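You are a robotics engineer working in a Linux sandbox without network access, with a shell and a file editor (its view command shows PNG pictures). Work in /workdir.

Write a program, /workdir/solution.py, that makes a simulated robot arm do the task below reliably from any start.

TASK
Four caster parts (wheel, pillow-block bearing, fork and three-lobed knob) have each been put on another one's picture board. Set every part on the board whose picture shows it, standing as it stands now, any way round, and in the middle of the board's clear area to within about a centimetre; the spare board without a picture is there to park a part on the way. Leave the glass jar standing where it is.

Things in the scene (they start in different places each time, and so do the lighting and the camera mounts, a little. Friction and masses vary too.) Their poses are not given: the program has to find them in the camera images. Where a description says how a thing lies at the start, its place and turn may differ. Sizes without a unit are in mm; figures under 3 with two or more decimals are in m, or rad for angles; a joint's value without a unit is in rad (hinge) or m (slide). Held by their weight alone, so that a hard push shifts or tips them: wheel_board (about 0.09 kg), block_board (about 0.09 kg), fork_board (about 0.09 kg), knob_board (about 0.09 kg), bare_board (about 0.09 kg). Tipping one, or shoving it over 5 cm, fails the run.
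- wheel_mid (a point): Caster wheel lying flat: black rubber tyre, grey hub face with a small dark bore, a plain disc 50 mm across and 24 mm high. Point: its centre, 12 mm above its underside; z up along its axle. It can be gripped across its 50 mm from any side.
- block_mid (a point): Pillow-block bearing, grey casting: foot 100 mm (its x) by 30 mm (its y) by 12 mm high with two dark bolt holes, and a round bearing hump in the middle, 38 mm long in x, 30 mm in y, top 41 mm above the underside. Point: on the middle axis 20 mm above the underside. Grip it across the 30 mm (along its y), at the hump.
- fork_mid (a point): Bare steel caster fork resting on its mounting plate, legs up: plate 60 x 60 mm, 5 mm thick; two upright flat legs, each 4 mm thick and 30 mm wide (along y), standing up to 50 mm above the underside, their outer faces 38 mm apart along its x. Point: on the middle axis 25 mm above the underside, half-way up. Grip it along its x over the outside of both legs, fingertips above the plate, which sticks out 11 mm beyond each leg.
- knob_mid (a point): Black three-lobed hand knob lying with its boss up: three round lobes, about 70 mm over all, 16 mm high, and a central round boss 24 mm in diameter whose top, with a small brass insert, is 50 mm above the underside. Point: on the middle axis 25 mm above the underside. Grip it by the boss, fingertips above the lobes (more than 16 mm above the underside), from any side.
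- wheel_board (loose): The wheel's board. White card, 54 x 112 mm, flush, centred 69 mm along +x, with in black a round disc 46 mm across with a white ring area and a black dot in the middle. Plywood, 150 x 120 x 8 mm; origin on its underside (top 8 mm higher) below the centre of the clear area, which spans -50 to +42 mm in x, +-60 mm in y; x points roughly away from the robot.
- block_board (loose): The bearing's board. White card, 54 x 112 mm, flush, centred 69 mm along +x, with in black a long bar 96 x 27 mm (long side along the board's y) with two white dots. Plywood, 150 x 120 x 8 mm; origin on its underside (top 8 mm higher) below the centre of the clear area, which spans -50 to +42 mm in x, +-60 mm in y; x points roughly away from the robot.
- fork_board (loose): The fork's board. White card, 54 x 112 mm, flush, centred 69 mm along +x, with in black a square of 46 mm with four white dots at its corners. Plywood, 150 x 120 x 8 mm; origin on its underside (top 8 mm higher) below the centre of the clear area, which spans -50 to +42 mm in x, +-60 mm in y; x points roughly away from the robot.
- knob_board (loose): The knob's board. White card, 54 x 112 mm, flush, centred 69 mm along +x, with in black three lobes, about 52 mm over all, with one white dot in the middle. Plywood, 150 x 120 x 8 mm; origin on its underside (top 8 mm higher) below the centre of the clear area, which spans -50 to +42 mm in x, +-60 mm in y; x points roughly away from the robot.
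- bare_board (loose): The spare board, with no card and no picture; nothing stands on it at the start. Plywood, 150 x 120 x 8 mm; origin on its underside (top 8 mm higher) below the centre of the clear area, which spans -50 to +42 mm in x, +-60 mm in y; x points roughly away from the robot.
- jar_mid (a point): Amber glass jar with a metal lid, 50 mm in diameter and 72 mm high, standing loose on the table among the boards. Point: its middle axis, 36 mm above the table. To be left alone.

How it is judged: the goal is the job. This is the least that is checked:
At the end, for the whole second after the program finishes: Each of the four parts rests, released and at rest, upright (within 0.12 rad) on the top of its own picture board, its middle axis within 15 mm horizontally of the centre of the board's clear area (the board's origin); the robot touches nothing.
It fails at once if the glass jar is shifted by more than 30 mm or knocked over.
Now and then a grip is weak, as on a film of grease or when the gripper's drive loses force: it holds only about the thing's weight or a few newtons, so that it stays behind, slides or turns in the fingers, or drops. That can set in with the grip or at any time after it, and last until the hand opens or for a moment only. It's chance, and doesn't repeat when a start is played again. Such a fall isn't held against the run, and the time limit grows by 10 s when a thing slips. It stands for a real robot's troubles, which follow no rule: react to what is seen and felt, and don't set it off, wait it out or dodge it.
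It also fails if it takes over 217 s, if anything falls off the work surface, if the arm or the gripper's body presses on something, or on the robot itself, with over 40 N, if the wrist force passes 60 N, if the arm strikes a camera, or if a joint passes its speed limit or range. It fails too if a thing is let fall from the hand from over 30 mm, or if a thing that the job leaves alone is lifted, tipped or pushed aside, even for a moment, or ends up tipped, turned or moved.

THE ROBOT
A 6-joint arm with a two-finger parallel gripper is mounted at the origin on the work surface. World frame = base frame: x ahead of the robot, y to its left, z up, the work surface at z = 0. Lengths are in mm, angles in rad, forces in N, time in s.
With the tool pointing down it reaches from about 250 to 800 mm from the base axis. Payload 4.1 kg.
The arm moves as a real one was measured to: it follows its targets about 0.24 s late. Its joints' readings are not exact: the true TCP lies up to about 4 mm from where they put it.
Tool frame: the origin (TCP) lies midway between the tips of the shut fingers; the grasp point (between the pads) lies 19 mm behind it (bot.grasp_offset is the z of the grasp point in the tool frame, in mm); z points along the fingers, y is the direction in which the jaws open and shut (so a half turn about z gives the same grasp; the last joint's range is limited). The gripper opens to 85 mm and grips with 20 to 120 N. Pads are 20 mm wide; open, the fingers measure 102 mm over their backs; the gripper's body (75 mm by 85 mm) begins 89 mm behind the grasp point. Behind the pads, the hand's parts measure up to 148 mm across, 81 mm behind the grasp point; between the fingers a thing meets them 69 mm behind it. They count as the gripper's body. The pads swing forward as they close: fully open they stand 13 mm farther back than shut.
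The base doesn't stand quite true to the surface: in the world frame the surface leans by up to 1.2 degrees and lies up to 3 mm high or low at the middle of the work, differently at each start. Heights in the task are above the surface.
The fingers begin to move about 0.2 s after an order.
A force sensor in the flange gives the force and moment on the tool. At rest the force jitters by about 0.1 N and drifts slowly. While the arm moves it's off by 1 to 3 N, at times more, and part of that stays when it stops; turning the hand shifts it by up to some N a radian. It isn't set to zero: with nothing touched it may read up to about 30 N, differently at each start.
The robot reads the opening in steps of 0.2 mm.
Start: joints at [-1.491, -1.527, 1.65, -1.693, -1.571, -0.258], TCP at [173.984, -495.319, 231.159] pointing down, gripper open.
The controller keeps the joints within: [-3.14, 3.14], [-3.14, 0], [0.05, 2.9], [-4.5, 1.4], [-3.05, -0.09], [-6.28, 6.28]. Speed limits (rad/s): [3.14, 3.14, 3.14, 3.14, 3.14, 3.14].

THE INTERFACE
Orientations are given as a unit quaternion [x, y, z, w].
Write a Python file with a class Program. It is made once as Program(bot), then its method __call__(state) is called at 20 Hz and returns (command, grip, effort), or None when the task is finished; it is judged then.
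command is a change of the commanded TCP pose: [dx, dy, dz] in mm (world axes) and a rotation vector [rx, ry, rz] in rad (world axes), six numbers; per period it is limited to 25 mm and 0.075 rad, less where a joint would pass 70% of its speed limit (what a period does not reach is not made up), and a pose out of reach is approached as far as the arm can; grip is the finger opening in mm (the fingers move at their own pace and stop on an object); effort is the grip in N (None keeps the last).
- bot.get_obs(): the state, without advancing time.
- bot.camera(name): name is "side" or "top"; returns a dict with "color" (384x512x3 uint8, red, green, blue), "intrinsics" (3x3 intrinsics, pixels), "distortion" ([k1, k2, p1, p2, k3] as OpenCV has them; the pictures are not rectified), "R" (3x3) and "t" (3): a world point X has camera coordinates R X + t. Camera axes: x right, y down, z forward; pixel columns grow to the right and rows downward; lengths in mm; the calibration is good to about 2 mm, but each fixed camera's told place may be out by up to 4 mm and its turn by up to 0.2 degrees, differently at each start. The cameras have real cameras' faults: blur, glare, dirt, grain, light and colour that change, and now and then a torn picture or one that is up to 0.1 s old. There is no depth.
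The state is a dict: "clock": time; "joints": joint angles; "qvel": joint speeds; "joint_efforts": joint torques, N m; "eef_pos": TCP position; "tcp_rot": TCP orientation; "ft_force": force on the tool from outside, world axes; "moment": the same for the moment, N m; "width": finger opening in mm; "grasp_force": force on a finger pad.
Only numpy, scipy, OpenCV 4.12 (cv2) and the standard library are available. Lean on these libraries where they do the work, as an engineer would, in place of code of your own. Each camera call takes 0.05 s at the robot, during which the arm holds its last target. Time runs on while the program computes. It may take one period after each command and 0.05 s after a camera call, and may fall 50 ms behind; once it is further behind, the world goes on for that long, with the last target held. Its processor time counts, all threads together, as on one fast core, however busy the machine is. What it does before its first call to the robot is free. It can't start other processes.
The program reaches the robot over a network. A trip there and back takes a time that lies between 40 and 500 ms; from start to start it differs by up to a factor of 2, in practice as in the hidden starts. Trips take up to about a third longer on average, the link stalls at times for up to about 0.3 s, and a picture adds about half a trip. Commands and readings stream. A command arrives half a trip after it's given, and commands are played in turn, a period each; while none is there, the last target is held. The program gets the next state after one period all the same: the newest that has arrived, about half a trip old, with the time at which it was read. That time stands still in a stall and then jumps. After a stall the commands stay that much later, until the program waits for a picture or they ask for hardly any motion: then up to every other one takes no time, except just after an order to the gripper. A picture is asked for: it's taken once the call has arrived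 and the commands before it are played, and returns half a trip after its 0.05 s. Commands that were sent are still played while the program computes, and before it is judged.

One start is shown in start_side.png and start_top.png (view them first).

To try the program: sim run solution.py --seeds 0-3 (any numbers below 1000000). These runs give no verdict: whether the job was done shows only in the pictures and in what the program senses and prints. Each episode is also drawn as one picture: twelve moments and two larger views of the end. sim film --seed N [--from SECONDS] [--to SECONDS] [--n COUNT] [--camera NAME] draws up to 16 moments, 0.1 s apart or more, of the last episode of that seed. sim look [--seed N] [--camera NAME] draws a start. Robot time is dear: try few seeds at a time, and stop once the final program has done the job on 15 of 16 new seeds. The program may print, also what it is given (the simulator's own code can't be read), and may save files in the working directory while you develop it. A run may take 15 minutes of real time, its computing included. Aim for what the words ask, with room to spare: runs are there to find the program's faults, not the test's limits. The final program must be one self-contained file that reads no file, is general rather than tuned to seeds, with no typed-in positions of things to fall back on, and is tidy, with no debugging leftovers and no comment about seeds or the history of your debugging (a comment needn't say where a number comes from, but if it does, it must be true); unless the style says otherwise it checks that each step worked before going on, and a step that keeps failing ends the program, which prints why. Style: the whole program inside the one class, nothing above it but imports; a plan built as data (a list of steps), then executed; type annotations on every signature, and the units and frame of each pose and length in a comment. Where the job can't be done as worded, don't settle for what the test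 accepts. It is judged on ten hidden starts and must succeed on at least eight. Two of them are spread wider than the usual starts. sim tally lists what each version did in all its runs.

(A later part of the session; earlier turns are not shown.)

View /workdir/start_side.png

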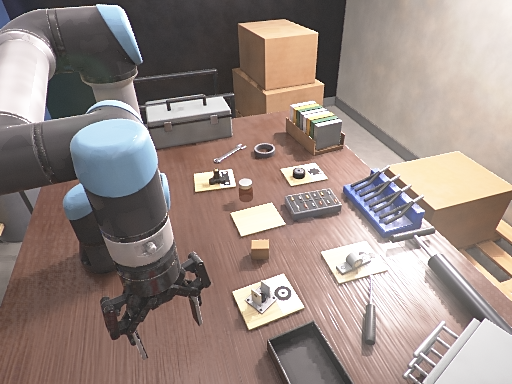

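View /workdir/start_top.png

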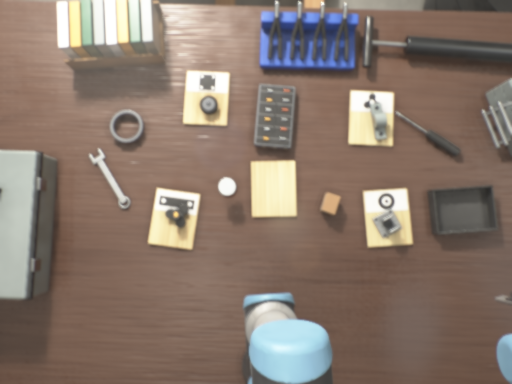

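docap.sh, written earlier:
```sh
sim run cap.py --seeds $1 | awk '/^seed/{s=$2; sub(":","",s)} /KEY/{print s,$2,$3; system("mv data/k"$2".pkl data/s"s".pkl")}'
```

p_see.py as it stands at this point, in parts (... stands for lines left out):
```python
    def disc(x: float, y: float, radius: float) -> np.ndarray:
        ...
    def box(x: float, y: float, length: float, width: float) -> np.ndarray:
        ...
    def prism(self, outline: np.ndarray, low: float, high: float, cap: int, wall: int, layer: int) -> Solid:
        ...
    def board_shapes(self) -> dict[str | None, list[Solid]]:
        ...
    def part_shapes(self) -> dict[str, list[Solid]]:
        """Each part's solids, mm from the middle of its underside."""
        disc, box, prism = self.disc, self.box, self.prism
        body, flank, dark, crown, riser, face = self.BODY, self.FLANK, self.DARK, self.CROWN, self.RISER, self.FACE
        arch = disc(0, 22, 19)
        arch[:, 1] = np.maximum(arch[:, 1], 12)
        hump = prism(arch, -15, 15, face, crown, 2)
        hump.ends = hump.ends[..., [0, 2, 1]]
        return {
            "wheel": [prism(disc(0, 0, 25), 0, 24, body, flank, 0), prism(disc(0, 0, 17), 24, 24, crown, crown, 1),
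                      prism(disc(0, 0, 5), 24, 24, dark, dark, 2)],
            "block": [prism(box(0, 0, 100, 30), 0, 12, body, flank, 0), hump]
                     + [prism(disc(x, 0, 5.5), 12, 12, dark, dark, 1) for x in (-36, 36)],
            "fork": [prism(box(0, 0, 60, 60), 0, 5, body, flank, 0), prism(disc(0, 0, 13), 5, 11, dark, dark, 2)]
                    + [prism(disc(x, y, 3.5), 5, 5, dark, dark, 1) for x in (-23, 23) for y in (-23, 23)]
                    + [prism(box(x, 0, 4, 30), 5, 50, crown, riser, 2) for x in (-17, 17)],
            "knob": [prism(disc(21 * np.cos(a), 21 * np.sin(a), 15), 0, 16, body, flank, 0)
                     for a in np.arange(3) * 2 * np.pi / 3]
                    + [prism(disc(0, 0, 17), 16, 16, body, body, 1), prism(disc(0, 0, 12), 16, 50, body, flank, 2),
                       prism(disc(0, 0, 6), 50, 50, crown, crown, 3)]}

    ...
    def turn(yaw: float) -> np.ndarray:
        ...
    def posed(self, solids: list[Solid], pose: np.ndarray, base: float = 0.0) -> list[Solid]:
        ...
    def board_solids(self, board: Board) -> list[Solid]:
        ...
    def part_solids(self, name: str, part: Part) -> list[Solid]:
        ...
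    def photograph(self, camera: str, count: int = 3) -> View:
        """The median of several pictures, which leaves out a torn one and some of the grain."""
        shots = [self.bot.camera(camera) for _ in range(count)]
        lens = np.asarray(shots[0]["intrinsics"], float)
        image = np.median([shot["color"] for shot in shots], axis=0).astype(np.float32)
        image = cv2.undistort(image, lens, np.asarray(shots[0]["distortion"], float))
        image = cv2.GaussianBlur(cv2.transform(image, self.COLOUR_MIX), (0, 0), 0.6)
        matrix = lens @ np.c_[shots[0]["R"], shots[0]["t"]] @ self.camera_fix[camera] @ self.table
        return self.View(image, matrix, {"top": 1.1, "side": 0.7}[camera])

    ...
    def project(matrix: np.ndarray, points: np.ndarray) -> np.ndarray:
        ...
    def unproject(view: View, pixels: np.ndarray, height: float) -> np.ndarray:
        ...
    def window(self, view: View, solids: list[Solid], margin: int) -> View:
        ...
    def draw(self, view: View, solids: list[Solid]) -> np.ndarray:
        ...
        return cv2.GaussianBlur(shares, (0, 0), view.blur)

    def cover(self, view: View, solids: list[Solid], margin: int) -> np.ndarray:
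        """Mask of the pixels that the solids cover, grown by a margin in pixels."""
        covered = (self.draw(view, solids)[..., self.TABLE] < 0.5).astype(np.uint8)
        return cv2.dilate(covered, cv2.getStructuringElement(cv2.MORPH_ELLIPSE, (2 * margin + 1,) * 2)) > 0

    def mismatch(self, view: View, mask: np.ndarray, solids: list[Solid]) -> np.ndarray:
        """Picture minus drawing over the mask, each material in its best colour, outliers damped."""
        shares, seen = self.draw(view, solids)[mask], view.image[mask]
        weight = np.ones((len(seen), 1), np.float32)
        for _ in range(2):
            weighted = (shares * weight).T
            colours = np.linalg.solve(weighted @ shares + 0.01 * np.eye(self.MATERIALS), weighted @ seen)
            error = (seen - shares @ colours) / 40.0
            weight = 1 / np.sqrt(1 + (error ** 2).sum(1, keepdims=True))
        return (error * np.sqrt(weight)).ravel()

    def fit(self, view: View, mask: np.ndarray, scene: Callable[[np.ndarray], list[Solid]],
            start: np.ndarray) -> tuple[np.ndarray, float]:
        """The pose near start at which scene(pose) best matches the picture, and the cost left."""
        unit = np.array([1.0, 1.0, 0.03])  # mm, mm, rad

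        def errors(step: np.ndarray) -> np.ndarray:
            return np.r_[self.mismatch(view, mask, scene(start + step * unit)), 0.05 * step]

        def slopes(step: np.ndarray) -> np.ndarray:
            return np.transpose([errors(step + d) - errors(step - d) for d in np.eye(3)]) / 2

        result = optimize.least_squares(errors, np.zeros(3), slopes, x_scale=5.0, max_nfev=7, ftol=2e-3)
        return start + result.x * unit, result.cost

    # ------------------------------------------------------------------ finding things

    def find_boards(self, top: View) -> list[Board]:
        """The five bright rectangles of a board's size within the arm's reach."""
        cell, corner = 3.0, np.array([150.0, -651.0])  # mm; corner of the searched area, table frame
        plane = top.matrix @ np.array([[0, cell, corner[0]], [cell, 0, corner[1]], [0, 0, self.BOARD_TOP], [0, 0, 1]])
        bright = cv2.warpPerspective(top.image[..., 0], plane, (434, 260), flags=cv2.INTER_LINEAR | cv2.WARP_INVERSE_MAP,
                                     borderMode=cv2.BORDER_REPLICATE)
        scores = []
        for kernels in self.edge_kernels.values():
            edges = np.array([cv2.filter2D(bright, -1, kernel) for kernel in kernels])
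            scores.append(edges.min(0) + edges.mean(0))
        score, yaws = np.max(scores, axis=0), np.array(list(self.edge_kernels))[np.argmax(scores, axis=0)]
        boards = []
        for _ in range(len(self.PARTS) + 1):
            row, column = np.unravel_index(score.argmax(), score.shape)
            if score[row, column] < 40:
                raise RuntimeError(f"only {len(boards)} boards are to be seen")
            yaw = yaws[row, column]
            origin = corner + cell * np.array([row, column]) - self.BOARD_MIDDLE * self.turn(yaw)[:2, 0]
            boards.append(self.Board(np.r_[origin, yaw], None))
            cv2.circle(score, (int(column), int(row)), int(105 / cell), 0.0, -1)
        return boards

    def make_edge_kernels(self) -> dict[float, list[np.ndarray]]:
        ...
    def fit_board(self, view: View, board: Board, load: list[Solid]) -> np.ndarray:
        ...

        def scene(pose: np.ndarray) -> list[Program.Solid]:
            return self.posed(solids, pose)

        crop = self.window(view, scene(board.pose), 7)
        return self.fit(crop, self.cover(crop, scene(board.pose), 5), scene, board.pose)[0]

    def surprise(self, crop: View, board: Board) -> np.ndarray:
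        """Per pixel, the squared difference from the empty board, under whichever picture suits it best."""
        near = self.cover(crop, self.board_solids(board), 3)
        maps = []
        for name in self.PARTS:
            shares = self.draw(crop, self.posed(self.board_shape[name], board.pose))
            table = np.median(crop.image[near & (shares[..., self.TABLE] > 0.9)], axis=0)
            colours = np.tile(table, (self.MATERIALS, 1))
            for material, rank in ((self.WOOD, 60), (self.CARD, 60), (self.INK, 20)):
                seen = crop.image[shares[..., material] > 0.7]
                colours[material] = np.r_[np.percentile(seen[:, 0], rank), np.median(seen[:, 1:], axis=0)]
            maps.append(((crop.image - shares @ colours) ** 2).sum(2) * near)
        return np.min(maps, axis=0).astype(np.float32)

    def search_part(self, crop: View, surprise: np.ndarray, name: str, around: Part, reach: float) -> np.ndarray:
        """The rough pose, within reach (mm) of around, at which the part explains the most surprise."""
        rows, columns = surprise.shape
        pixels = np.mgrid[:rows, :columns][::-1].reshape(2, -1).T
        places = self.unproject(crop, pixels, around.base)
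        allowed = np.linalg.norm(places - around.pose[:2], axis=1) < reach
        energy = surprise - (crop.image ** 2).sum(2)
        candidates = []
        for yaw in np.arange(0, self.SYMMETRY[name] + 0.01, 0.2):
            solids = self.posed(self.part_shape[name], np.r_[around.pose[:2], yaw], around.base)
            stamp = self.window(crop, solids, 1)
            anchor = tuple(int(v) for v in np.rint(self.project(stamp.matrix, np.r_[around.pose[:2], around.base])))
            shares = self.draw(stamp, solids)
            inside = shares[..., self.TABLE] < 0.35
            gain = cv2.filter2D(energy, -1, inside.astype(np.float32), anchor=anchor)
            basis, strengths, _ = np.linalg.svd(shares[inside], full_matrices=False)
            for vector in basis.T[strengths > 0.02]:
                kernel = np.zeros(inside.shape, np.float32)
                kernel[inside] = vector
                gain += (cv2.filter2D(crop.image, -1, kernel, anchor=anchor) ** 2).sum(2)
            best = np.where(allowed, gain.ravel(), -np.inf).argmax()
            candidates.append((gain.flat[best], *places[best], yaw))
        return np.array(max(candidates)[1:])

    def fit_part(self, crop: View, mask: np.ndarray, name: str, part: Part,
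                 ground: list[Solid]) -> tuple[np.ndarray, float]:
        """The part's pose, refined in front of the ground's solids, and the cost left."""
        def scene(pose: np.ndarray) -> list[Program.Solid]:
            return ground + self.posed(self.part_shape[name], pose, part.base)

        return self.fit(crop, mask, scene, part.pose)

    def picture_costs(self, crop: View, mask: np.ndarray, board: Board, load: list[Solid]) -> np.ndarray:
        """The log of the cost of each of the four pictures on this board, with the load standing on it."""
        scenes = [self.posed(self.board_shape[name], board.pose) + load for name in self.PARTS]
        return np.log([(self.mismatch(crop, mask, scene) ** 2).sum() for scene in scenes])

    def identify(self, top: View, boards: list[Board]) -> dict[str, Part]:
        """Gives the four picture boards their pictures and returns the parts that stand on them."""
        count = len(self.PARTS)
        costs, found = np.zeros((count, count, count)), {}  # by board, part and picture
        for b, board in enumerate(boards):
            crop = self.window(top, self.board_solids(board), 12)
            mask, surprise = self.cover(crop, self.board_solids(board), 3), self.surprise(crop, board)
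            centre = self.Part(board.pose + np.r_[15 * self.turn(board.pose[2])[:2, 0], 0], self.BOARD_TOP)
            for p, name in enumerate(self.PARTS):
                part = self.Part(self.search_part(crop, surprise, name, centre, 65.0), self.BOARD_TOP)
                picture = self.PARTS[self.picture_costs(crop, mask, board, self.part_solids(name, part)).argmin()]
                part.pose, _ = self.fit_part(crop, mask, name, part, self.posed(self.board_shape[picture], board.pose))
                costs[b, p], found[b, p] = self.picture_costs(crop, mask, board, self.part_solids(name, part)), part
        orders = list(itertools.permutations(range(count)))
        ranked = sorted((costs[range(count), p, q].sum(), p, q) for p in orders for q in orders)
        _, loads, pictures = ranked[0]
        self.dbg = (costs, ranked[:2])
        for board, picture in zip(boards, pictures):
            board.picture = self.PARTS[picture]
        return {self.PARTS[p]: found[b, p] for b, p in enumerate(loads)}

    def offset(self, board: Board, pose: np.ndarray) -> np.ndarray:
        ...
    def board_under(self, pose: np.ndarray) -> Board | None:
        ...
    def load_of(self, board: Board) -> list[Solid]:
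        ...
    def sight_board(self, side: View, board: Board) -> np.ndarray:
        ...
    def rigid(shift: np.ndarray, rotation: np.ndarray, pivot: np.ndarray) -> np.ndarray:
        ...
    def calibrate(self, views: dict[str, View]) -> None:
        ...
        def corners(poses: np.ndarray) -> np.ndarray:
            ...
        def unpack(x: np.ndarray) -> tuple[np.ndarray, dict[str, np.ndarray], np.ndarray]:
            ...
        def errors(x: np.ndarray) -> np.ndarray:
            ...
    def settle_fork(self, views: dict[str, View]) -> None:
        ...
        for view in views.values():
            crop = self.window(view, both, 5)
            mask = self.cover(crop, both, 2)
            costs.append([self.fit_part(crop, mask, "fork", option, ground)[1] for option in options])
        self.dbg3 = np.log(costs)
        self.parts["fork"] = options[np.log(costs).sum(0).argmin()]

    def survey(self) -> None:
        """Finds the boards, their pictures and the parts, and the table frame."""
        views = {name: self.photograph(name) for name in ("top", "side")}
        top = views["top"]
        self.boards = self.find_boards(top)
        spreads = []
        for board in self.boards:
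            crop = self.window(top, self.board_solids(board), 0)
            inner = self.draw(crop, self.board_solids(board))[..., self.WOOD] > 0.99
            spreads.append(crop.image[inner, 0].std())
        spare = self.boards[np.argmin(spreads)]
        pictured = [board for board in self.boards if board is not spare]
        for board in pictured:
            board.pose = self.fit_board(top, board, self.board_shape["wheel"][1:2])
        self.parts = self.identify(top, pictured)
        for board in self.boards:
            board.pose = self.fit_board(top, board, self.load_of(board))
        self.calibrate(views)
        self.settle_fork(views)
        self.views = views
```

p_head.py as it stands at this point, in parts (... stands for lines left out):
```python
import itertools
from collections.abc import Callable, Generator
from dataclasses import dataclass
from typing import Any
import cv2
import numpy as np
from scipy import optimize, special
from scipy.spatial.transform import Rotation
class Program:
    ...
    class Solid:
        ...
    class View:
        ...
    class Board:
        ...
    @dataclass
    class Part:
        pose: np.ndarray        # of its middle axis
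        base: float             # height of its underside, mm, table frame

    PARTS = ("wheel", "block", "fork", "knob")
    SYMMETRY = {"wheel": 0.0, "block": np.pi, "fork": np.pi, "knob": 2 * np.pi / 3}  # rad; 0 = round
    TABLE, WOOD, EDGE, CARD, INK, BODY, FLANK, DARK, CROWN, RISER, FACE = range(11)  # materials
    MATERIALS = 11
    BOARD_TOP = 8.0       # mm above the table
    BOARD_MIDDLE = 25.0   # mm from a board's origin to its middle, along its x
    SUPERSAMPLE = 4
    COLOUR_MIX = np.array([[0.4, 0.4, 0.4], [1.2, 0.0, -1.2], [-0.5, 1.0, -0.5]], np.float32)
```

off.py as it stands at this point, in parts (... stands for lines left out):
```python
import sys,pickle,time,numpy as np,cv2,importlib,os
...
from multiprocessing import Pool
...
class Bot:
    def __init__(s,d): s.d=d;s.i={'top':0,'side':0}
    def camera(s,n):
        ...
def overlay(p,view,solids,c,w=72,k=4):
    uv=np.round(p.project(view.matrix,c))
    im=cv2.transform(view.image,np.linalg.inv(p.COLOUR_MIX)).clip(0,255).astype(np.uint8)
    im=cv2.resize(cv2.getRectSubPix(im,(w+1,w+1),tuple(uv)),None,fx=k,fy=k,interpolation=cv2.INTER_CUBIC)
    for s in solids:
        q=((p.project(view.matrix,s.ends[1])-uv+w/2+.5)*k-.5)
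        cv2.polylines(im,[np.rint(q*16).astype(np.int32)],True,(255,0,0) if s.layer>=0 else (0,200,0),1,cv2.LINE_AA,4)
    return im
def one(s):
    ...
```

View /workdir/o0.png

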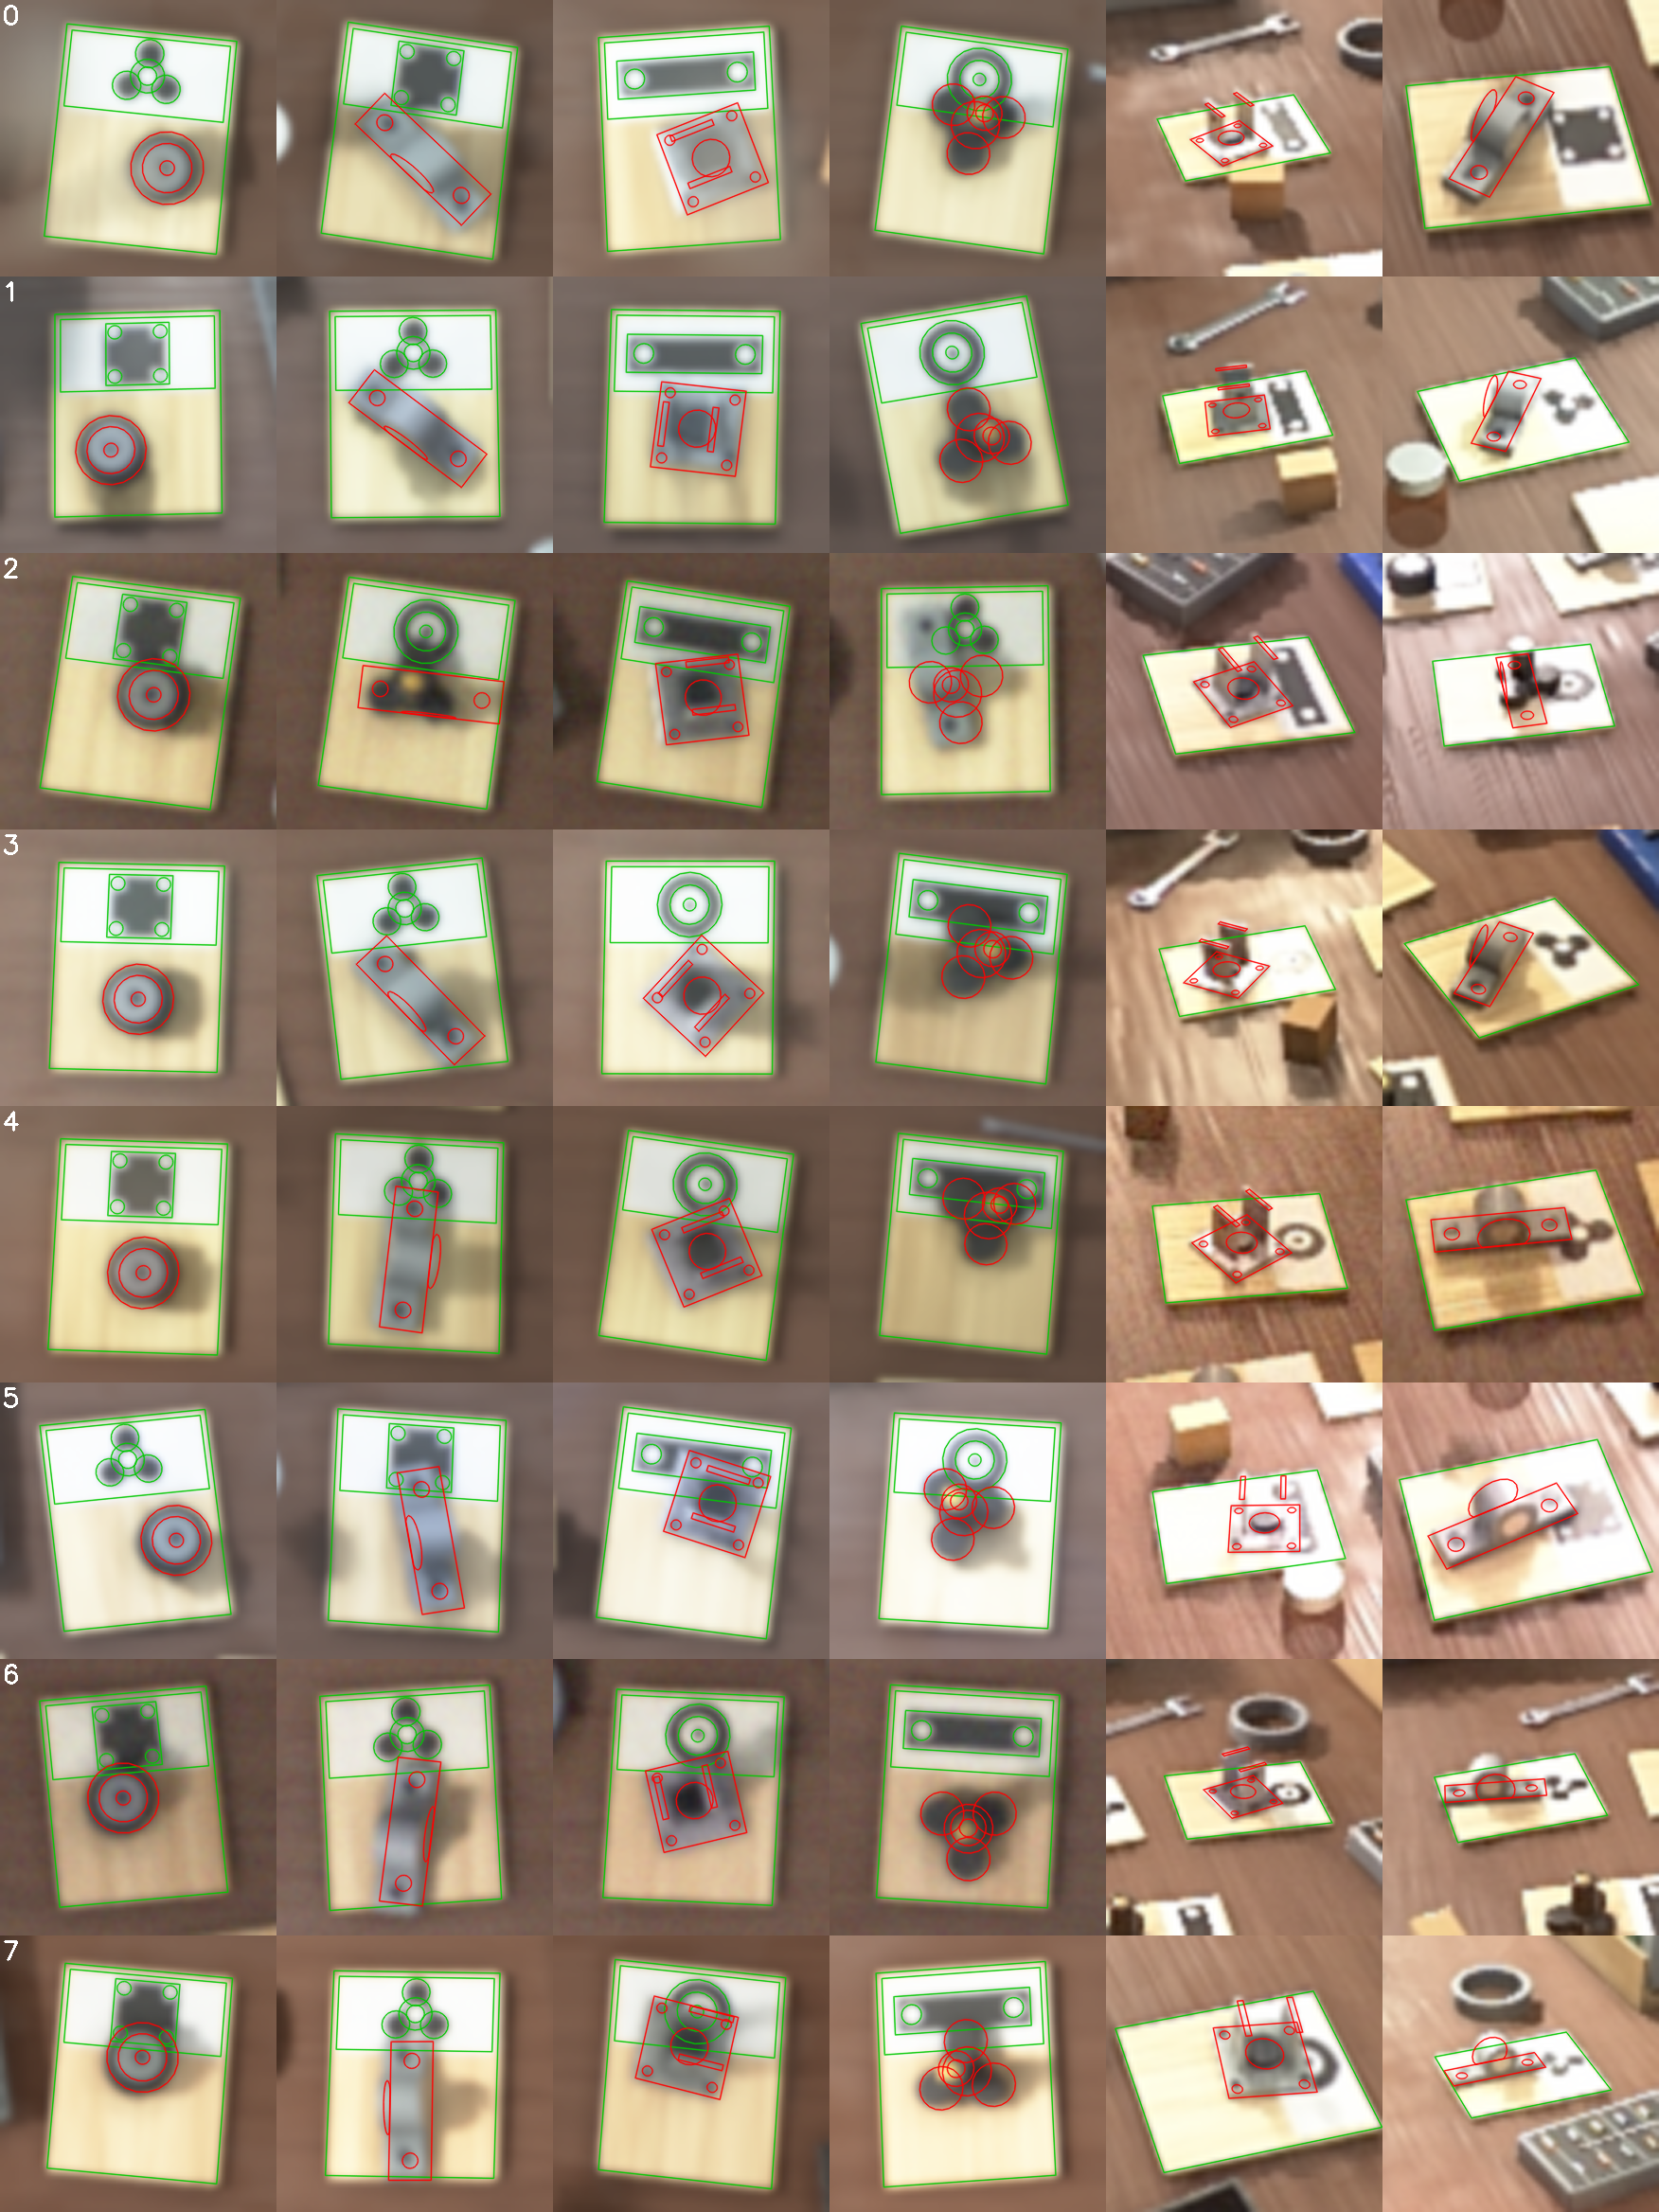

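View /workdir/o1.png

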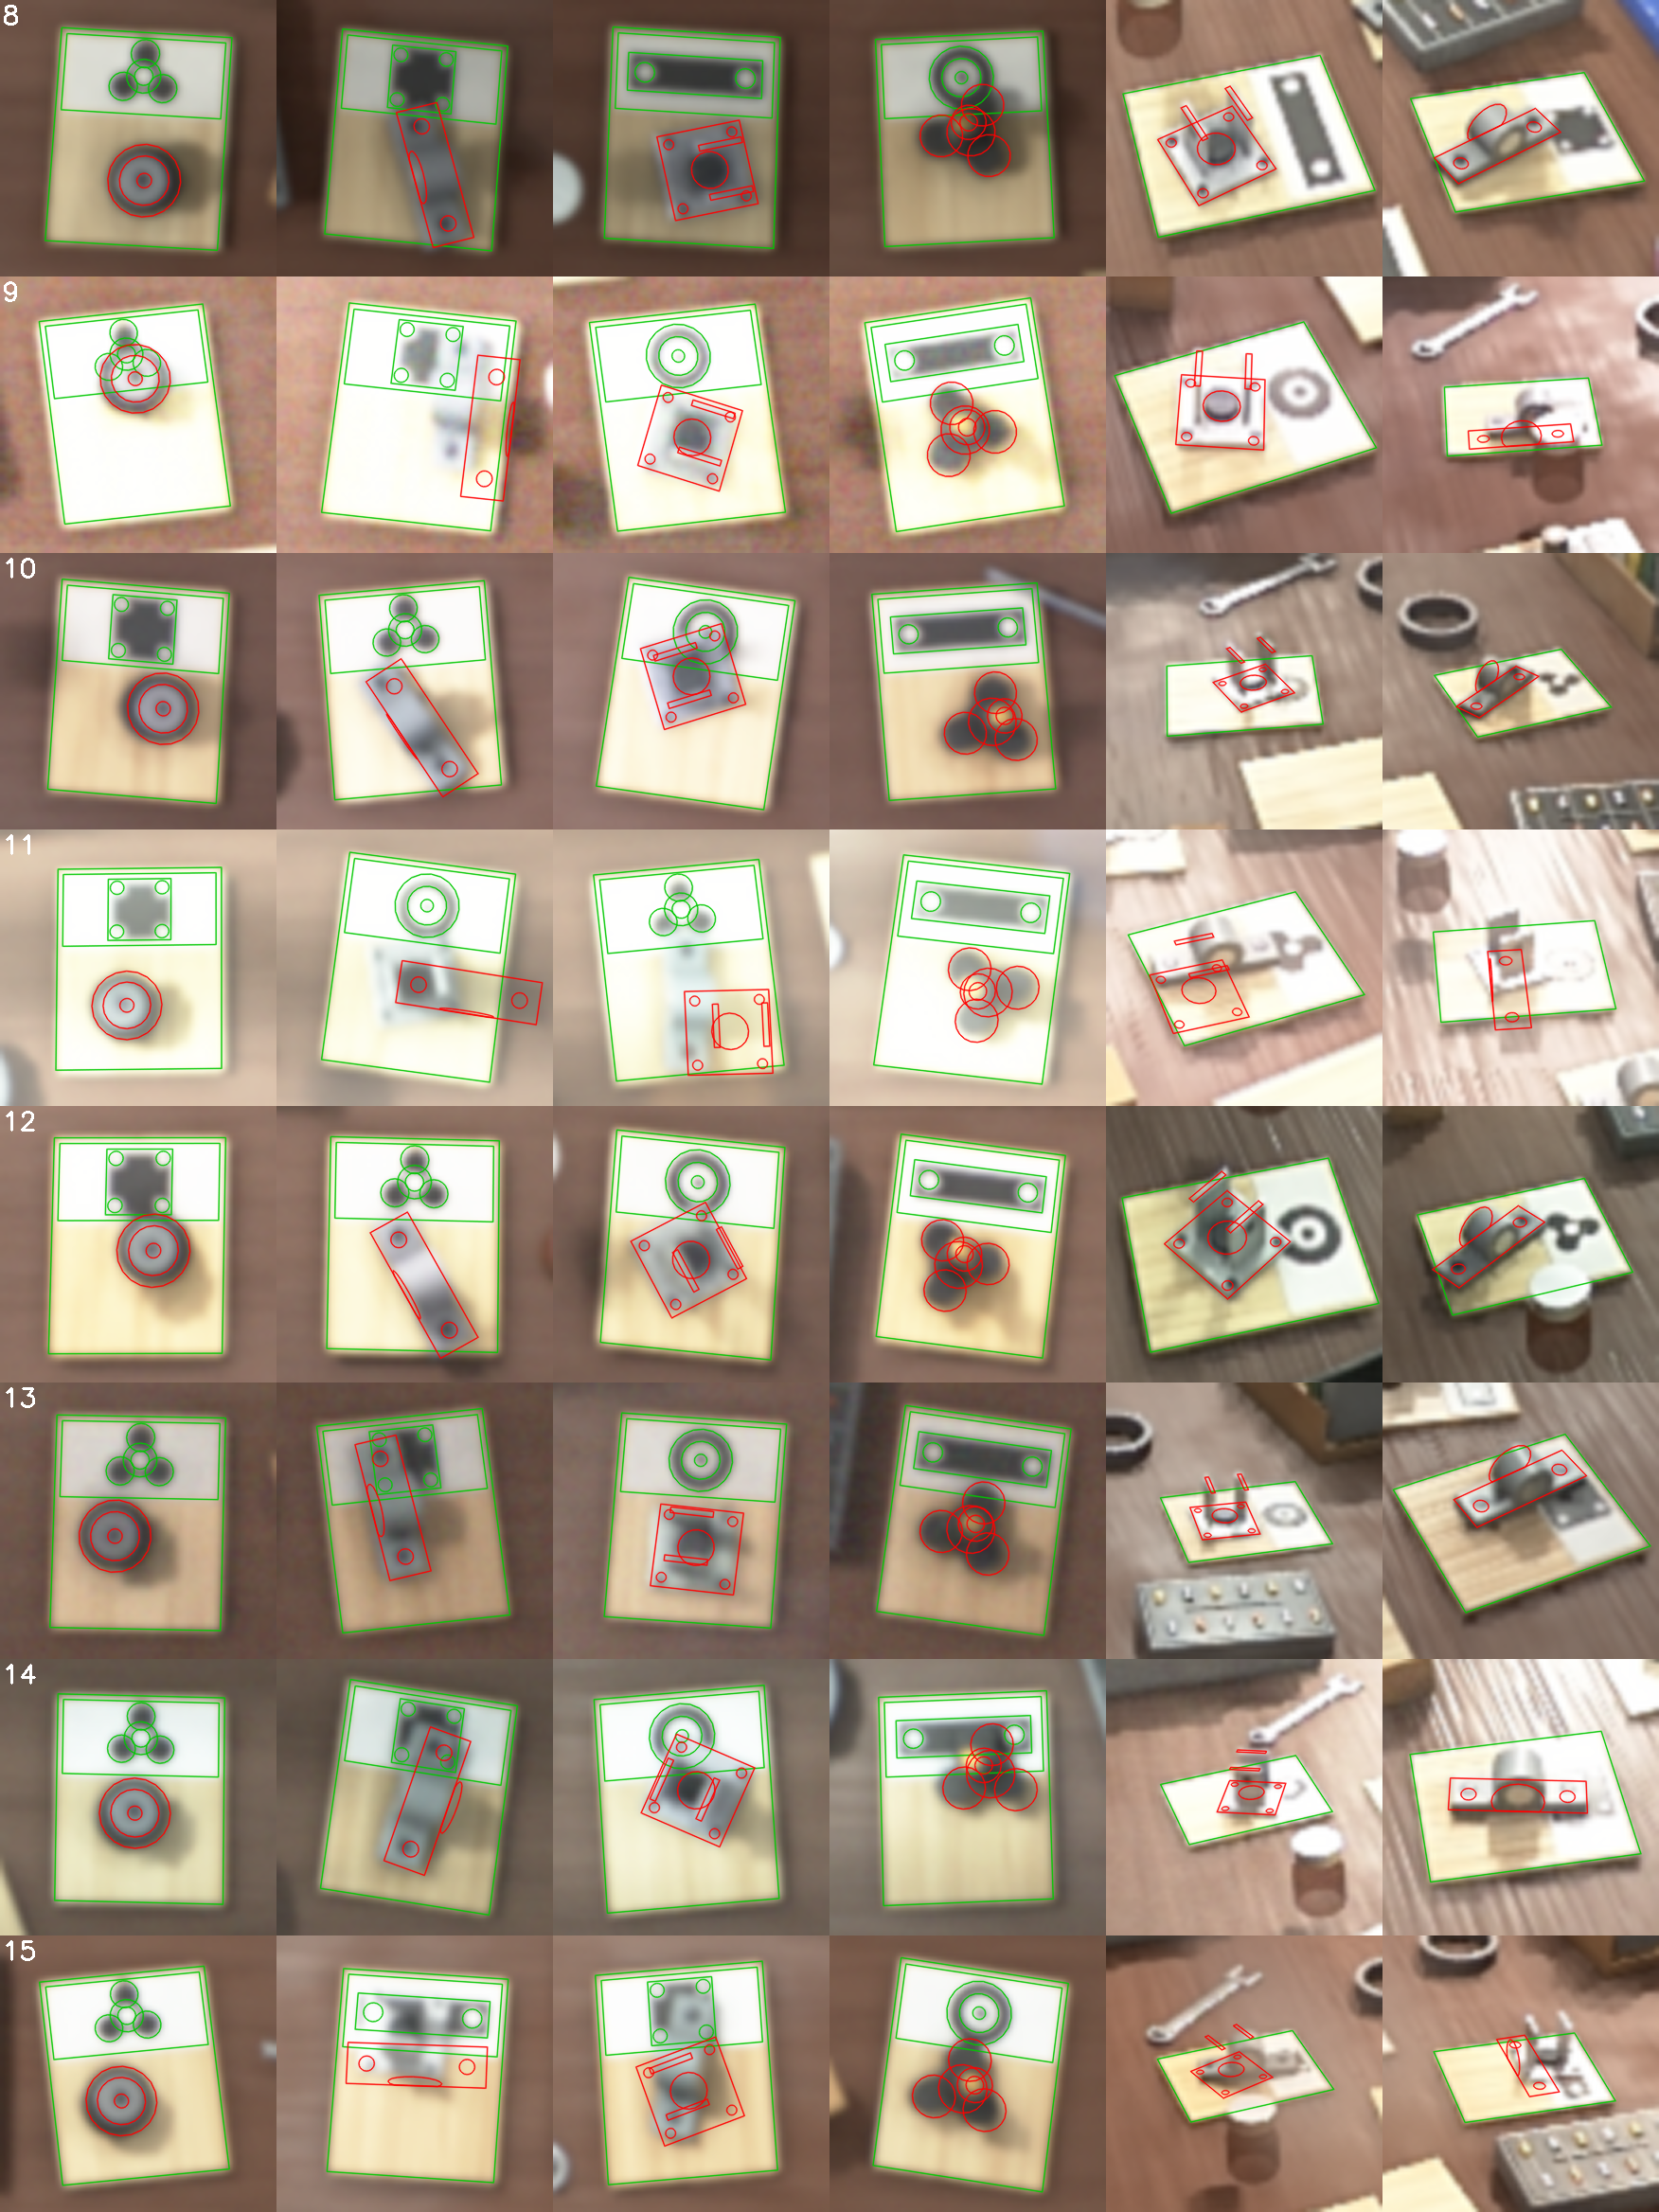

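```bash
cd /workdir; bash docap.sh 24-47 >/dev/null; python3 - <<'E'
import pickle,numpy as np
for s in range(48):
    d=pickle.load(open(f'data/s{s}.pkl','rb'))
    print(s,[ (int(c['color'].mean()),int((c['color'][...,1]>252).mean()*1000)) for n in('top','side') for c in d[n]], np.abs(d['top'][1]['color'].astype(float)-d['top'][2]['color']).mean().round(1))
E
```

```text
0 [(105, 5), (110, 9), (105, 5), (110, 26), (110, 27)] 4.2
1 [(107, 3), (107, 3), (108, 4), (138, 38), (138, 41)] 1.1
2 [(87, 0), (83, 0), (85, 0), (110, 27), (110, 28)] 5.7
3 [(110, 6), (110, 6), (117, 9), (107, 19), (109, 20)] 6.9
4 [(95, 0), (95, 0), (95, 0), (94, 13), (92, 12)] 2.7
5 [(122, 15), (114, 10), (122, 15), (159, 88), (161, 99)] 7.4
6 [(88, 0), (88, 0), (90, 0), (133, 28), (131, 28)] 5.7
7 [(103, 3), (106, 5), (106, 6), (139, 51), (141, 52)] 0.9
8 [(70, 0), (72, 0), (70, 0), (119, 33), (120, 33)] 3.6
9 [(156, 84), (155, 81), (155, 81), (113, 36), (113, 35)] 9.5
10 [(113, 4), (113, 4), (113, 4), (106, 10), (109, 10)] 1.5
11 [(172, 82), (171, 79), (180, 103), (135, 51), (124, 49)] 11.8
12 [(124, 25), (122, 22), (123, 24), (114, 12), (115, 13)] 2.2
13 [(93, 0), (94, 0), (94, 0), (98, 9), (98, 9)] 4.4
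14 [(107, 8), (110, 7), (104, 3), (140, 58), (142, 60)] 7.6
15 [(109, 13), (109, 13), (109, 13), (112, 16), (111, 14)] 1.2
16 [(115, 12), (114, 12), (114, 12), (115, 25), (115, 25)] 5.4
17 [(111, 2), (111, 3), (111, 3), (108, 35), (108, 35)] 2.5
18 [(147, 52), (147, 53), (148, 55), (158, 60), (159, 60)] 1.3
19 [(90, 0), (90, 0), (85, 0), (118, 23), (118, 23)] 4.7
20 [(105, 8), (103, 6), (105, 7), (104, 13), (104, 13)] 8.6
21 [(98, 4), (95, 3), (96, 3), (124, 26), (124, 25)] 1.0
22 [(101, 0), (99, 0), (99, 1), (123, 26), (122, 26)] 15.7
23 [(95, 0), (95, 0), (95, 0), (121, 19), (122, 20)] 0.5
24 [(80, 0), (80, 0), (80, 0), (100, 12), (97, 11)] 0.3
25 [(106, 5), (106, 5), (103, 4), (102, 23), (104, 28)] 5.2
26 [(100, 1), (107, 3), (104, 2), (155, 114), (154, 109)] 2.9
27 [(103, 0), (103, 0), (103, 0), (125, 28), (127, 29)] 4.8
28 [(77, 0), (81, 0), (77, 0), (121, 24), (121, 24)] 4.5
29 [(93, 0), (93, 0), (93, 0), (127, 14), (126, 14)] 0.2
30 [(95, 3), (95, 1), (93, 1), (113, 24), (112, 23)] 2.9
31 [(106, 5), (102, 2), (107, 6), (184, 105), (182, 96)] 7.7
32 [(76, 0), (77, 0), (77, 0), (126, 25), (127, 24)] 0.8
33 [(88, 3), (89, 3), (91, 3), (112, 10), (119, 11)] 2.7
34 [(96, 0), (98, 0), (100, 0), (118, 22), (118, 22)] 2.0
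35 [(99, 1), (97, 1), (98, 0), (114, 30), (114, 31)] 4.9
36 [(108, 5), (109, 4), (110, 5), (106, 19), (105, 19)] 1.6
37 [(141, 48), (141, 47), (141, 47), (108, 27), (108, 27)] 2.4
38 [(97, 1), (103, 2), (98, 1), (113, 23), (113, 23)] 5.0
39 [(114, 18), (107, 10), (106, 10), (106, 8), (106, 8)] 1.1
40 [(114, 9), (115, 10), (118, 14), (113, 27), (113, 27)] 2.8
41 [(109, 6), (105, 4), (109, 6), (120, 18), (121, 18)] 4.1
42 [(86, 0), (86, 0), (86, 0), (111, 22), (109, 21)] 0.6
43 [(93, 1), (91, 1), (91, 0), (117, 18), (117, 18)] 15.0
44 [(108, 5), (102, 0), (108, 5), (102, 27), (102, 27)] 5.8
45 [(117, 17), (118, 18), (118, 17), (163, 137), (162, 133)] 6.9
46 [(74, 0), (75, 0), (74, 0), (138, 38), (141, 41)] 5.7
47 [(71, 0), (71, 0), (71, 0), (107, 27), (108, 29)] 0.3
```

```bash
cd /workdir; python3 - <<'E'
import re
s=open('p_see.py').read()
def rep(name,new):
    global s
    m=re.search(r'\n    def '+name+r'\(.*?(?=\n\n    (def |@|# ---)|\Z)',s,re.S)
    s=s[:m.start()]+'\n'+new.strip('\n')+s[m.end():]
s=s.replace("image = cv2.GaussianBlur(cv2.transform(image, self.COLOUR_MIX), (0, 0), 0.6)\n","image = cv2.GaussianBlur(image, (0, 0), 0.5)\n")
rep('mismatch','''
    def mismatch(self, view: View, mask: np.ndarray, solids: list[Solid]) -> np.ndarray:
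        """Picture minus drawing over the mask (pixels x 3), outliers and shadows damped.

        Each material gets the colour that suits the picture best, except that the parts are grey.
        """
        shares, seen = self.draw(view, solids)[mask], view.image[mask].T / 255
        light, clipped = seen ** self.GAMMA, seen > 0.97
        slope = np.maximum(seen, 0.2) ** (2 - 2 * self.GAMMA)
        weight = slope
        for _ in range(3):
            weighted = shares.T * weight[:, None, :]
            colours = np.linalg.solve(weighted @ shares + 0.01 * np.eye(self.MATERIALS, dtype=np.float32),
                                      weighted @ light[..., None])[..., 0].clip(0.002, 4.0)
            drawn = (colours @ shares.T) ** (1 / self.GAMMA)
            misses = ((seen - np.minimum(drawn, 1)) ** 2).sum(0)
            weight = slope / np.sqrt(1 + misses / 0.12 ** 2) * np.where(clipped & (drawn > seen), np.float32(0.02), 1)
        steel = colours[:, self.BODY:self.BRASS]
        steel[2] = np.maximum(steel[2], steel[:2].max(0) * 0.92 ** self.GAMMA)
        drawn = (colours @ shares.T) ** (1 / self.GAMMA)
        depth = 0.45 * shares[:, self.WOOD] + 0.2 * shares[:, self.CARD]
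        shade = np.clip((seen / drawn).max(0), 1 - depth, 1)
        shade = np.where(clipped.any(0), 1, shade)
        error = seen - 0.3 * np.minimum(drawn, 1) - 0.7 * np.minimum(drawn * shade, 1)
        error = error.T @ self.COLOUR_MIX.T / 0.15
        return error / (1 + (error ** 2).sum(1, keepdims=True)) ** 0.25
''')
s=s.replace("np.r_[self.mismatch(view, mask, scene(start + step * unit)), 0.05 * step]","np.r_[self.mismatch(view, mask, scene(start + step * unit)).ravel(), 0.05 * step]")
s=s.replace("prism(disc(0, 0, 6), 50, 50, crown, crown, 3)","prism(disc(0, 0, 6), 50, 50, self.BRASS, self.BRASS, 3)")
s=s.replace("cv2.warpPerspective(top.image[..., 0]","cv2.warpPerspective(top.image[..., 1]")
rep('surprise','''
    def surprise(self, crop: View, board: Board) -> np.ndarray:
        """Per pixel, the squared difference from the empty board."""
        shares = self.draw(crop, self.board_solids(board))
        colours = np.zeros((self.MATERIALS, 3), np.float32)
        for material, rank in ((self.TABLE, 50), (self.WOOD, 60), (self.CARD, 70), (self.INK, 20)):
            seen = crop.image[shares[..., material] > 0.7]
            if len(seen):
                colours[material] = np.percentile(seen, rank, axis=0)
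        drawn = shares @ colours
        shade = np.clip((crop.image / (drawn + 1)).max(2), 1 - 0.4 * shares[..., self.WOOD], 1)[..., None]
        error = (crop.image - drawn * (0.3 + 0.7 * shade)) @ self.COLOUR_MIX.T
        return (error ** 2).sum(2) * (1 - shares[..., self.TABLE] - shares[..., self.EDGE]) ** 2
''')
rep('search_part','''
    def search_part(self, crop: View, surprises: list[np.ndarray], name: str, around: Part,
                    reach: float) -> list[list[np.ndarray]]:
        """For each map of surprise, the rough poses within reach (mm) of around that explain most of it."""
        pixels = np.mgrid[:crop.image.shape[0], :crop.image.shape[1]][::-1].reshape(2, -1).T
        places = self.unproject(crop, pixels, around.base)
        allowed = np.linalg.norm(places - around.pose[:2], axis=1) < reach
        mixed = crop.image @ self.COLOUR_MIX.T
        bright = mixed[..., 0].copy()
        energy = bright ** 2 + np.maximum(mixed[..., 1], 0) ** 2
        candidates = [[] for _ in surprises]
        for yaw in np.arange(0, self.SYMMETRY[name] + 0.01, 0.2):
            solids = self.posed(self.part_shape[name], np.r_[around.pose[:2], yaw], around.base)
            stamp = self.window(crop, solids, 1)
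            anchor = tuple(int(v) for v in np.rint(self.project(stamp.matrix, np.r_[around.pose[:2], around.base])))
            shares = self.draw(stamp, solids)
            inside = (shares[..., self.TABLE] < 0.4).astype(np.float32)
            left = cv2.filter2D(energy, -1, inside, anchor=anchor)
            basis, strengths, _ = np.linalg.svd((shares * inside[..., None]).reshape(-1, self.MATERIALS), False)
            for vector in basis.T[strengths > 0.5]:
                left -= cv2.filter2D(bright, -1, vector.reshape(inside.shape), anchor=anchor) ** 2
            for found, surprise in zip(candidates, surprises):
                gain = cv2.filter2D(surprise, -1, inside, anchor=anchor) - left
                best = np.where(allowed, gain.ravel(), -np.inf).argmax()
                found.append((gain.flat[best], *places[best], yaw))
        return [[np.array(c[1:]) for c in sorted(found, reverse=True)[:4]] for found in candidates]
''')
rep('picture_costs','''
    def cost(self, crops: list[tuple[View, np.ndarray]], solids: list[Solid]) -> float:
        """The log of the mismatch, summed over the windows, each of which comes with its mask."""
        return sum(np.log((self.mismatch(crop, mask, solids) ** 2).sum()) for crop, mask in crops)
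''')
rep('identify','''
    def identify(self, views: dict[str, View], boards: list[Board]) -> dict[str, Part]:
        """Gives the four picture boards their pictures and returns the parts that stand on them."""
        count = len(self.PARTS)
        costs, found = np.zeros((count, count, count)), {}  # by board, part and picture
        for b, board in enumerate(boards):
            room = self.posed([self.prism(self.box(self.BOARD_MIDDLE, 0, 150, 120), 0, 35, self.WOOD, self.WOOD, 0)], board.pose)
            windows = [self.window(view, room, 6) for view in views.values()]
            crops = [(crop, self.cover(crop, room, 1)) for crop in windows]
            grounds = [self.posed(self.board_shape[picture], board.pose) for picture in self.PARTS]
            surprises = [self.surprise(windows[0], self.Board(board.pose, picture)) for picture in self.PARTS]
            centre = self.Part(board.pose + np.r_[15 * self.turn(board.pose[2])[:2, 0], 0], self.BOARD_TOP)
            for p, name in enumerate(self.PARTS):
                trials = [(ground, self.Part(pose, self.BOARD_TOP))
                          for ground, poses in zip(grounds, self.search_part(windows[0], surprises, name, centre, 60.0))
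                          for pose in poses]
                ground, part = trials[np.argmin([self.cost(crops, g + self.part_solids(name, q)) for g, q in trials])]
                part.pose, _ = self.fit_part(*crops[0], name, part, ground)
                costs[b, p], found[b, p] = [self.cost(crops, g + self.part_solids(name, part)) for g in grounds], part
        orders = list(itertools.permutations(range(count)))
        ranked = sorted((costs[range(count), p, q].sum(), p, q) for p in orders for q in orders)
        _, loads, pictures = ranked[0]
        self.dbg = (costs, ranked[:2])
        for board, picture in zip(boards, pictures):
            board.picture = self.PARTS[picture]
        return {self.PARTS[p]: found[b, p] for b, p in enumerate(loads)}
''')
rep('survey','''
    def survey(self) -> None:
        """Finds the boards, their pictures and the parts, and the table frame."""
        views = {name: self.photograph(name) for name in ("top", "side")}
        top = views["top"]
        self.boards, self.parts = self.find_boards(top), {}
        spreads = []
        for board in self.boards:
            board.pose = self.fit_board(top, board, [])
            crop = self.window(top, self.board_solids(board), 0)
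            inner = self.draw(crop, self.board_solids(board))[..., self.WOOD] > 0.99
            spreads.append(crop.image[inner].std(0).sum())
        self.calibrate(views)
        pictured = [self.boards[k] for k in np.argsort(spreads)[1:]]
        self.parts = self.identify(views, pictured)
        for board in self.boards:
            board.pose = self.fit_board(top, board, self.load_of(board))
        self.settle_fork(views)
        self.views = views
''')
open('p_see.py','w').write(s)
h=open('p_head.py').read()
h=h.replace("RISER, FACE = range(11)","RISER, FACE, BRASS = range(12)").replace("MATERIALS = 11","MATERIALS = 12\n    GAMMA = float(__import__('os').environ.get('G',2.0))")
open('p_head.py','w').write(h)
E
sed -i 's/im=cv2.transform(view.image,np.linalg.inv(p.COLOUR_MIX))/im=view.image/' off.py
cat p_head.py p_init.py p_see.py > per.py; export OMP_NUM_THREADS=1 OPENBLAS_NUM_THREADS=1; python3 off.py 0 48
```

```text
0 t4.5 f>b w>k b>f k>w margin 1.20 fork [0.13 0.48] yaw 13 cal 14.9 tab [-0.65  0.44 -0.51] d [-4.58 -0.54]
1 t4.5 f>b b>k w>f k>w margin 0.64 fork [0.36 0.64] yaw 85 cal 51.5 tab [-0.43  0.69  1.15] d [ 4.25 -0.72]
2 t4.4 b>k f>b k>w w>f margin 0.45 fork [0.3  0.49] yaw 18 cal 60.5 tab [-0.72  0.34 -0.65] d [-3.75 -6.19]
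3 t4.6 b>k f>w w>f k>b margin 0.80 fork [0.33 0.71] yaw 52 cal 28.8 tab [-0.57 -0.57  0.1 ] d [-0.35  0.38]
4 t4.6 b>k f>w k>b w>f margin 0.97 fork [0.12 0.31] yaw 33 cal 15.3 tab [ 0.12 -0.17 -0.19] d [0.86 4.29]
5 t4.5 b>f f>b w>k k>w margin 0.46 fork [0.12 0.52] yaw -11 cal 19.4 tab [-0.5   1.09 -0.02] d [1.33 0.87]
6 t4.3 f>w w>f b>k k>b margin 0.77 fork [ 0.25 -0.01] yaw -75 cal 34.0 tab [1.75 0.63 0.08] d [ 4.75 15.1 ]
7 t4.6 f>w b>k w>f k>b margin 0.86 fork [0.31 0.71] yaw -8 cal 4.6 tab [-0.19  0.47 -0.24] d [-3.45  1.14]
8 t4.4 f>b b>f k>w w>k margin 0.86 fork [0.25 0.93] yaw 14 cal 14.2 tab [-0.26  0.89 -0.01] d [-1.59 -0.31]
9 t4.5 b>f f>w w>k k>b margin 0.32 fork [0.45 0.54] yaw -21 cal 7.5 tab [-0.05 -0.05  0.4 ] d [-10.39  -1.32]
10 t4.5 f>w b>k w>f k>b margin 0.68 fork [0.25 0.66] yaw 23 cal 18.8 tab [0.59 0.21 0.1 ] d [-0.31  8.82]
11 t4.3 b>k f>w k>b w>f margin 0.30 fork [-0.03  0.93] yaw -71 cal 5.6 tab [-0.11 -0.07 -0.17] d [ 4.43 -0.84]
12 t4.5 f>w b>k w>f k>b margin 0.80 fork [0.39 0.79] yaw -58 cal 34.0 tab [ 0.34  0.17 -0.1 ] d [-2.26  7.  ]
13 t4.4 b>f f>w w>k k>b margin 0.96 fork [0.3  0.71] yaw -1 cal 38.8 tab [-0.06  0.25  0.55] d [-2.37  5.31]
14 t4.3 b>f f>w w>k k>b margin 0.39 fork [0.6  0.95] yaw 61 cal 12.6 tab [-0.59 -0.46 -0.05] d [-2.53 -8.47]
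15 t4.4 f>b b>f w>k k>w margin 0.53 fork [0.22 0.49] yaw -4 cal 14.4 tab [-0.78  0.92  0.11] d [-1.23 -6.33]
16 t4.5 f>b b>f w>k k>w margin 0.48 fork [0.68 0.51] yaw 61 cal 15.2 tab [ 0.43 -0.08  0.06] d [1.4  8.14]
17 t4.4 b>k k>w f>b w>f margin 0.67 fork [0.31 0.15] yaw -69 cal 46.4 tab [1.06 0.42 0.32] d [5.81 5.61]
18 t4.3 b>k w>f f>b k>w margin 0.40 fork [ 0.27 -0.1 ] yaw -21 cal 15.8 tab [-0.09  0.09 -0.92] d [0.1  6.96]
19 t4.3 b>f k>b w>k f>w margin 0.42 fork [0.16 0.18] yaw -55 cal 17.8 tab [0.11 0.57 0.81] d [-0.86  0.7 ]
20 t4.4 f>b w>k b>f k>w margin 0.77 fork [0.23 0.39] yaw 41 cal 36.4 tab [ 1.41 -1.04  0.13] d [ 3.28 11.09]
21 t4.6 b>f f>w w>k k>b margin 1.00 fork [0.15 0.54] yaw -13 cal 15.0 tab [-0.66 -0.31  0.38] d [-7.93 -8.13]
22 t4.5 f>w b>k w>f k>b margin 0.78 fork [0.21 0.95] yaw -13 cal 28.9 tab [ 0.21 -0.31 -0.68] d [1.16 6.4 ]
23 t4.4 b>k w>f f>b k>w margin 0.55 fork [0.12 0.26] yaw -6 cal 21.8 tab [ 0.44  0.58 -0.35] d [-3.18  9.42]
24 t4.3 b>f f>w w>k k>b margin 1.14 fork [0.36 0.78] yaw -40 cal 20.1 tab [-0.6   0.05  0.47] d [ 1.08 -9.97]
25 t4.4 f>w b>f w>k k>b margin 0.52 fork [0.28 0.13] yaw -17 cal 27.3 tab [ 1.09 -0.64 -0.16] d [ 9.04 10.55]
26 t4.6 f>w b>k w>f k>b margin 0.82 fork [0.12 0.32] yaw -9 cal 26.8 tab [-0.25 -0.69 -0.4 ] d [ 1.99 -0.77]
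27 t4.3 f>b w>k b>f k>w margin 1.26 fork [-0.05  0.57] yaw -3 cal 18.0 tab [-0.2   0.68 -0.03] d [-7.9   3.89]
28 t4.6 f>w w>k k>b b>f margin 1.06 fork [0.37 0.6 ] yaw -72 cal 20.6 tab [-0.3  -0.11 -0.62] d [ 0.86 -0.44]
29 t4.3 f>w w>k b>f k>b margin 0.79 fork [0.58 1.  ] yaw -79 cal 25.5 tab [0.65 0.18 0.33] d [0.55 3.75]
30 t4.4 b>k f>b w>f k>w margin 0.78 fork [0.01 0.58] yaw -89 cal 14.6 tab [-0.27  0.01 -0.27] d [1.94 1.38]
31 t4.3 f>b b>f w>k k>w margin 0.62 fork [0.53 0.55] yaw -75 cal 32.0 tab [-0.91  0.03 -0.35] d [-14.77 -11.07]
32 t4.4 w>f f>w k>b b>k margin 0.41 fork [0.48 0.72] yaw -12 cal 36.7 tab [-0.32 -0.02 -0.45] d [ 3.02 -9.79]
33 t4.4 b>f w>k k>w f>b margin 1.33 fork [0.4  0.62] yaw 70 cal 25.8 tab [-0.36 -0.28  0.71] d [-2.42 -3.83]
34 t4.2 b>f f>w k>b w>k margin 0.46 fork [0.07 0.27] yaw -45 cal 31.9 tab [ 1.09  0.59 -0.09] d [2.5  7.37]
35 t4.5 w>k f>w b>f k>b margin 0.73 fork [0.29 0.58] yaw 6 cal 29.1 tab [-0.78  0.04 -0.04] d [-2.26 -1.64]
36 t4.1 b>f f>b w>k k>w margin 0.62 fork [0.22 0.6 ] yaw 2 cal 12.0 tab [ 0.7  -0.35  0.03] d [2.34 7.54]
37 t4.4 b>k f>w w>f k>b margin 0.61 fork [0.36 1.16] yaw -48 cal 22.6 tab [1.09 0.12 0.62] d [-3.15  8.31]
38 t4.7 b>k f>b w>f k>w margin 0.37 fork [0.14 0.72] yaw -89 cal 5.8 tab [ 0.44 -0.42 -0.17] d [-0.96  4.37]
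39 t4.2 b>f w>k f>w k>b margin 0.60 fork [0.79 0.76] yaw 3 cal 9.2 tab [ 0.39 -0.43 -0.35] d [2.03 4.78]
40 t4.4 b>f w>k f>b k>w margin 1.49 fork [0.12 0.71] yaw 3 cal 22.8 tab [ 1.06 -0.13  0.8 ] d [12.52  9.76]
41 t4.7 f>b b>f w>k k>w margin 1.14 fork [0.13 0.49] yaw -7 cal 36.5 tab [ 0.6  -0.75  0.89] d [4.24 4.87]
42 t4.3 f>w b>k k>b w>f margin 0.94 fork [0.52 0.62] yaw -34 cal 6.9 tab [ 0.39  0.23 -0.06] d [-1.13  4.56]
43 t4.5 b>k w>f f>w k>b margin 0.82 fork [0.57 0.76] yaw 59 cal 12.0 tab [-0.1  -0.55  0.2 ] d [ 6.41 -4.59]
44 t4.5 b>k w>f f>w k>b margin 0.54 fork [0.25 0.86] yaw 86 cal 32.1 tab [-0.45 -0.99 -1.09] d [-1.84 -1.37]
45 t4.2 b>f w>k f>b k>w margin 0.50 fork [0.02 0.63] yaw 7 cal 15.5 tab [0.72 0.8  0.08] d [-6.47 11.48]
46 t4.2 b>k f>b k>w w>f margin 1.03 fork [-0.05  0.54] yaw -1 cal 30.5 tab [ 0.34 -0.3  -0.17] d [-0.27 11.2 ]
47 t4.5 b>k f>b w>f k>w margin 0.89 fork [0.22 0.69] yaw -1 cal 26.4 tab [ 0.28 -0.71  1.43] d [-6.73 -3.55]
```

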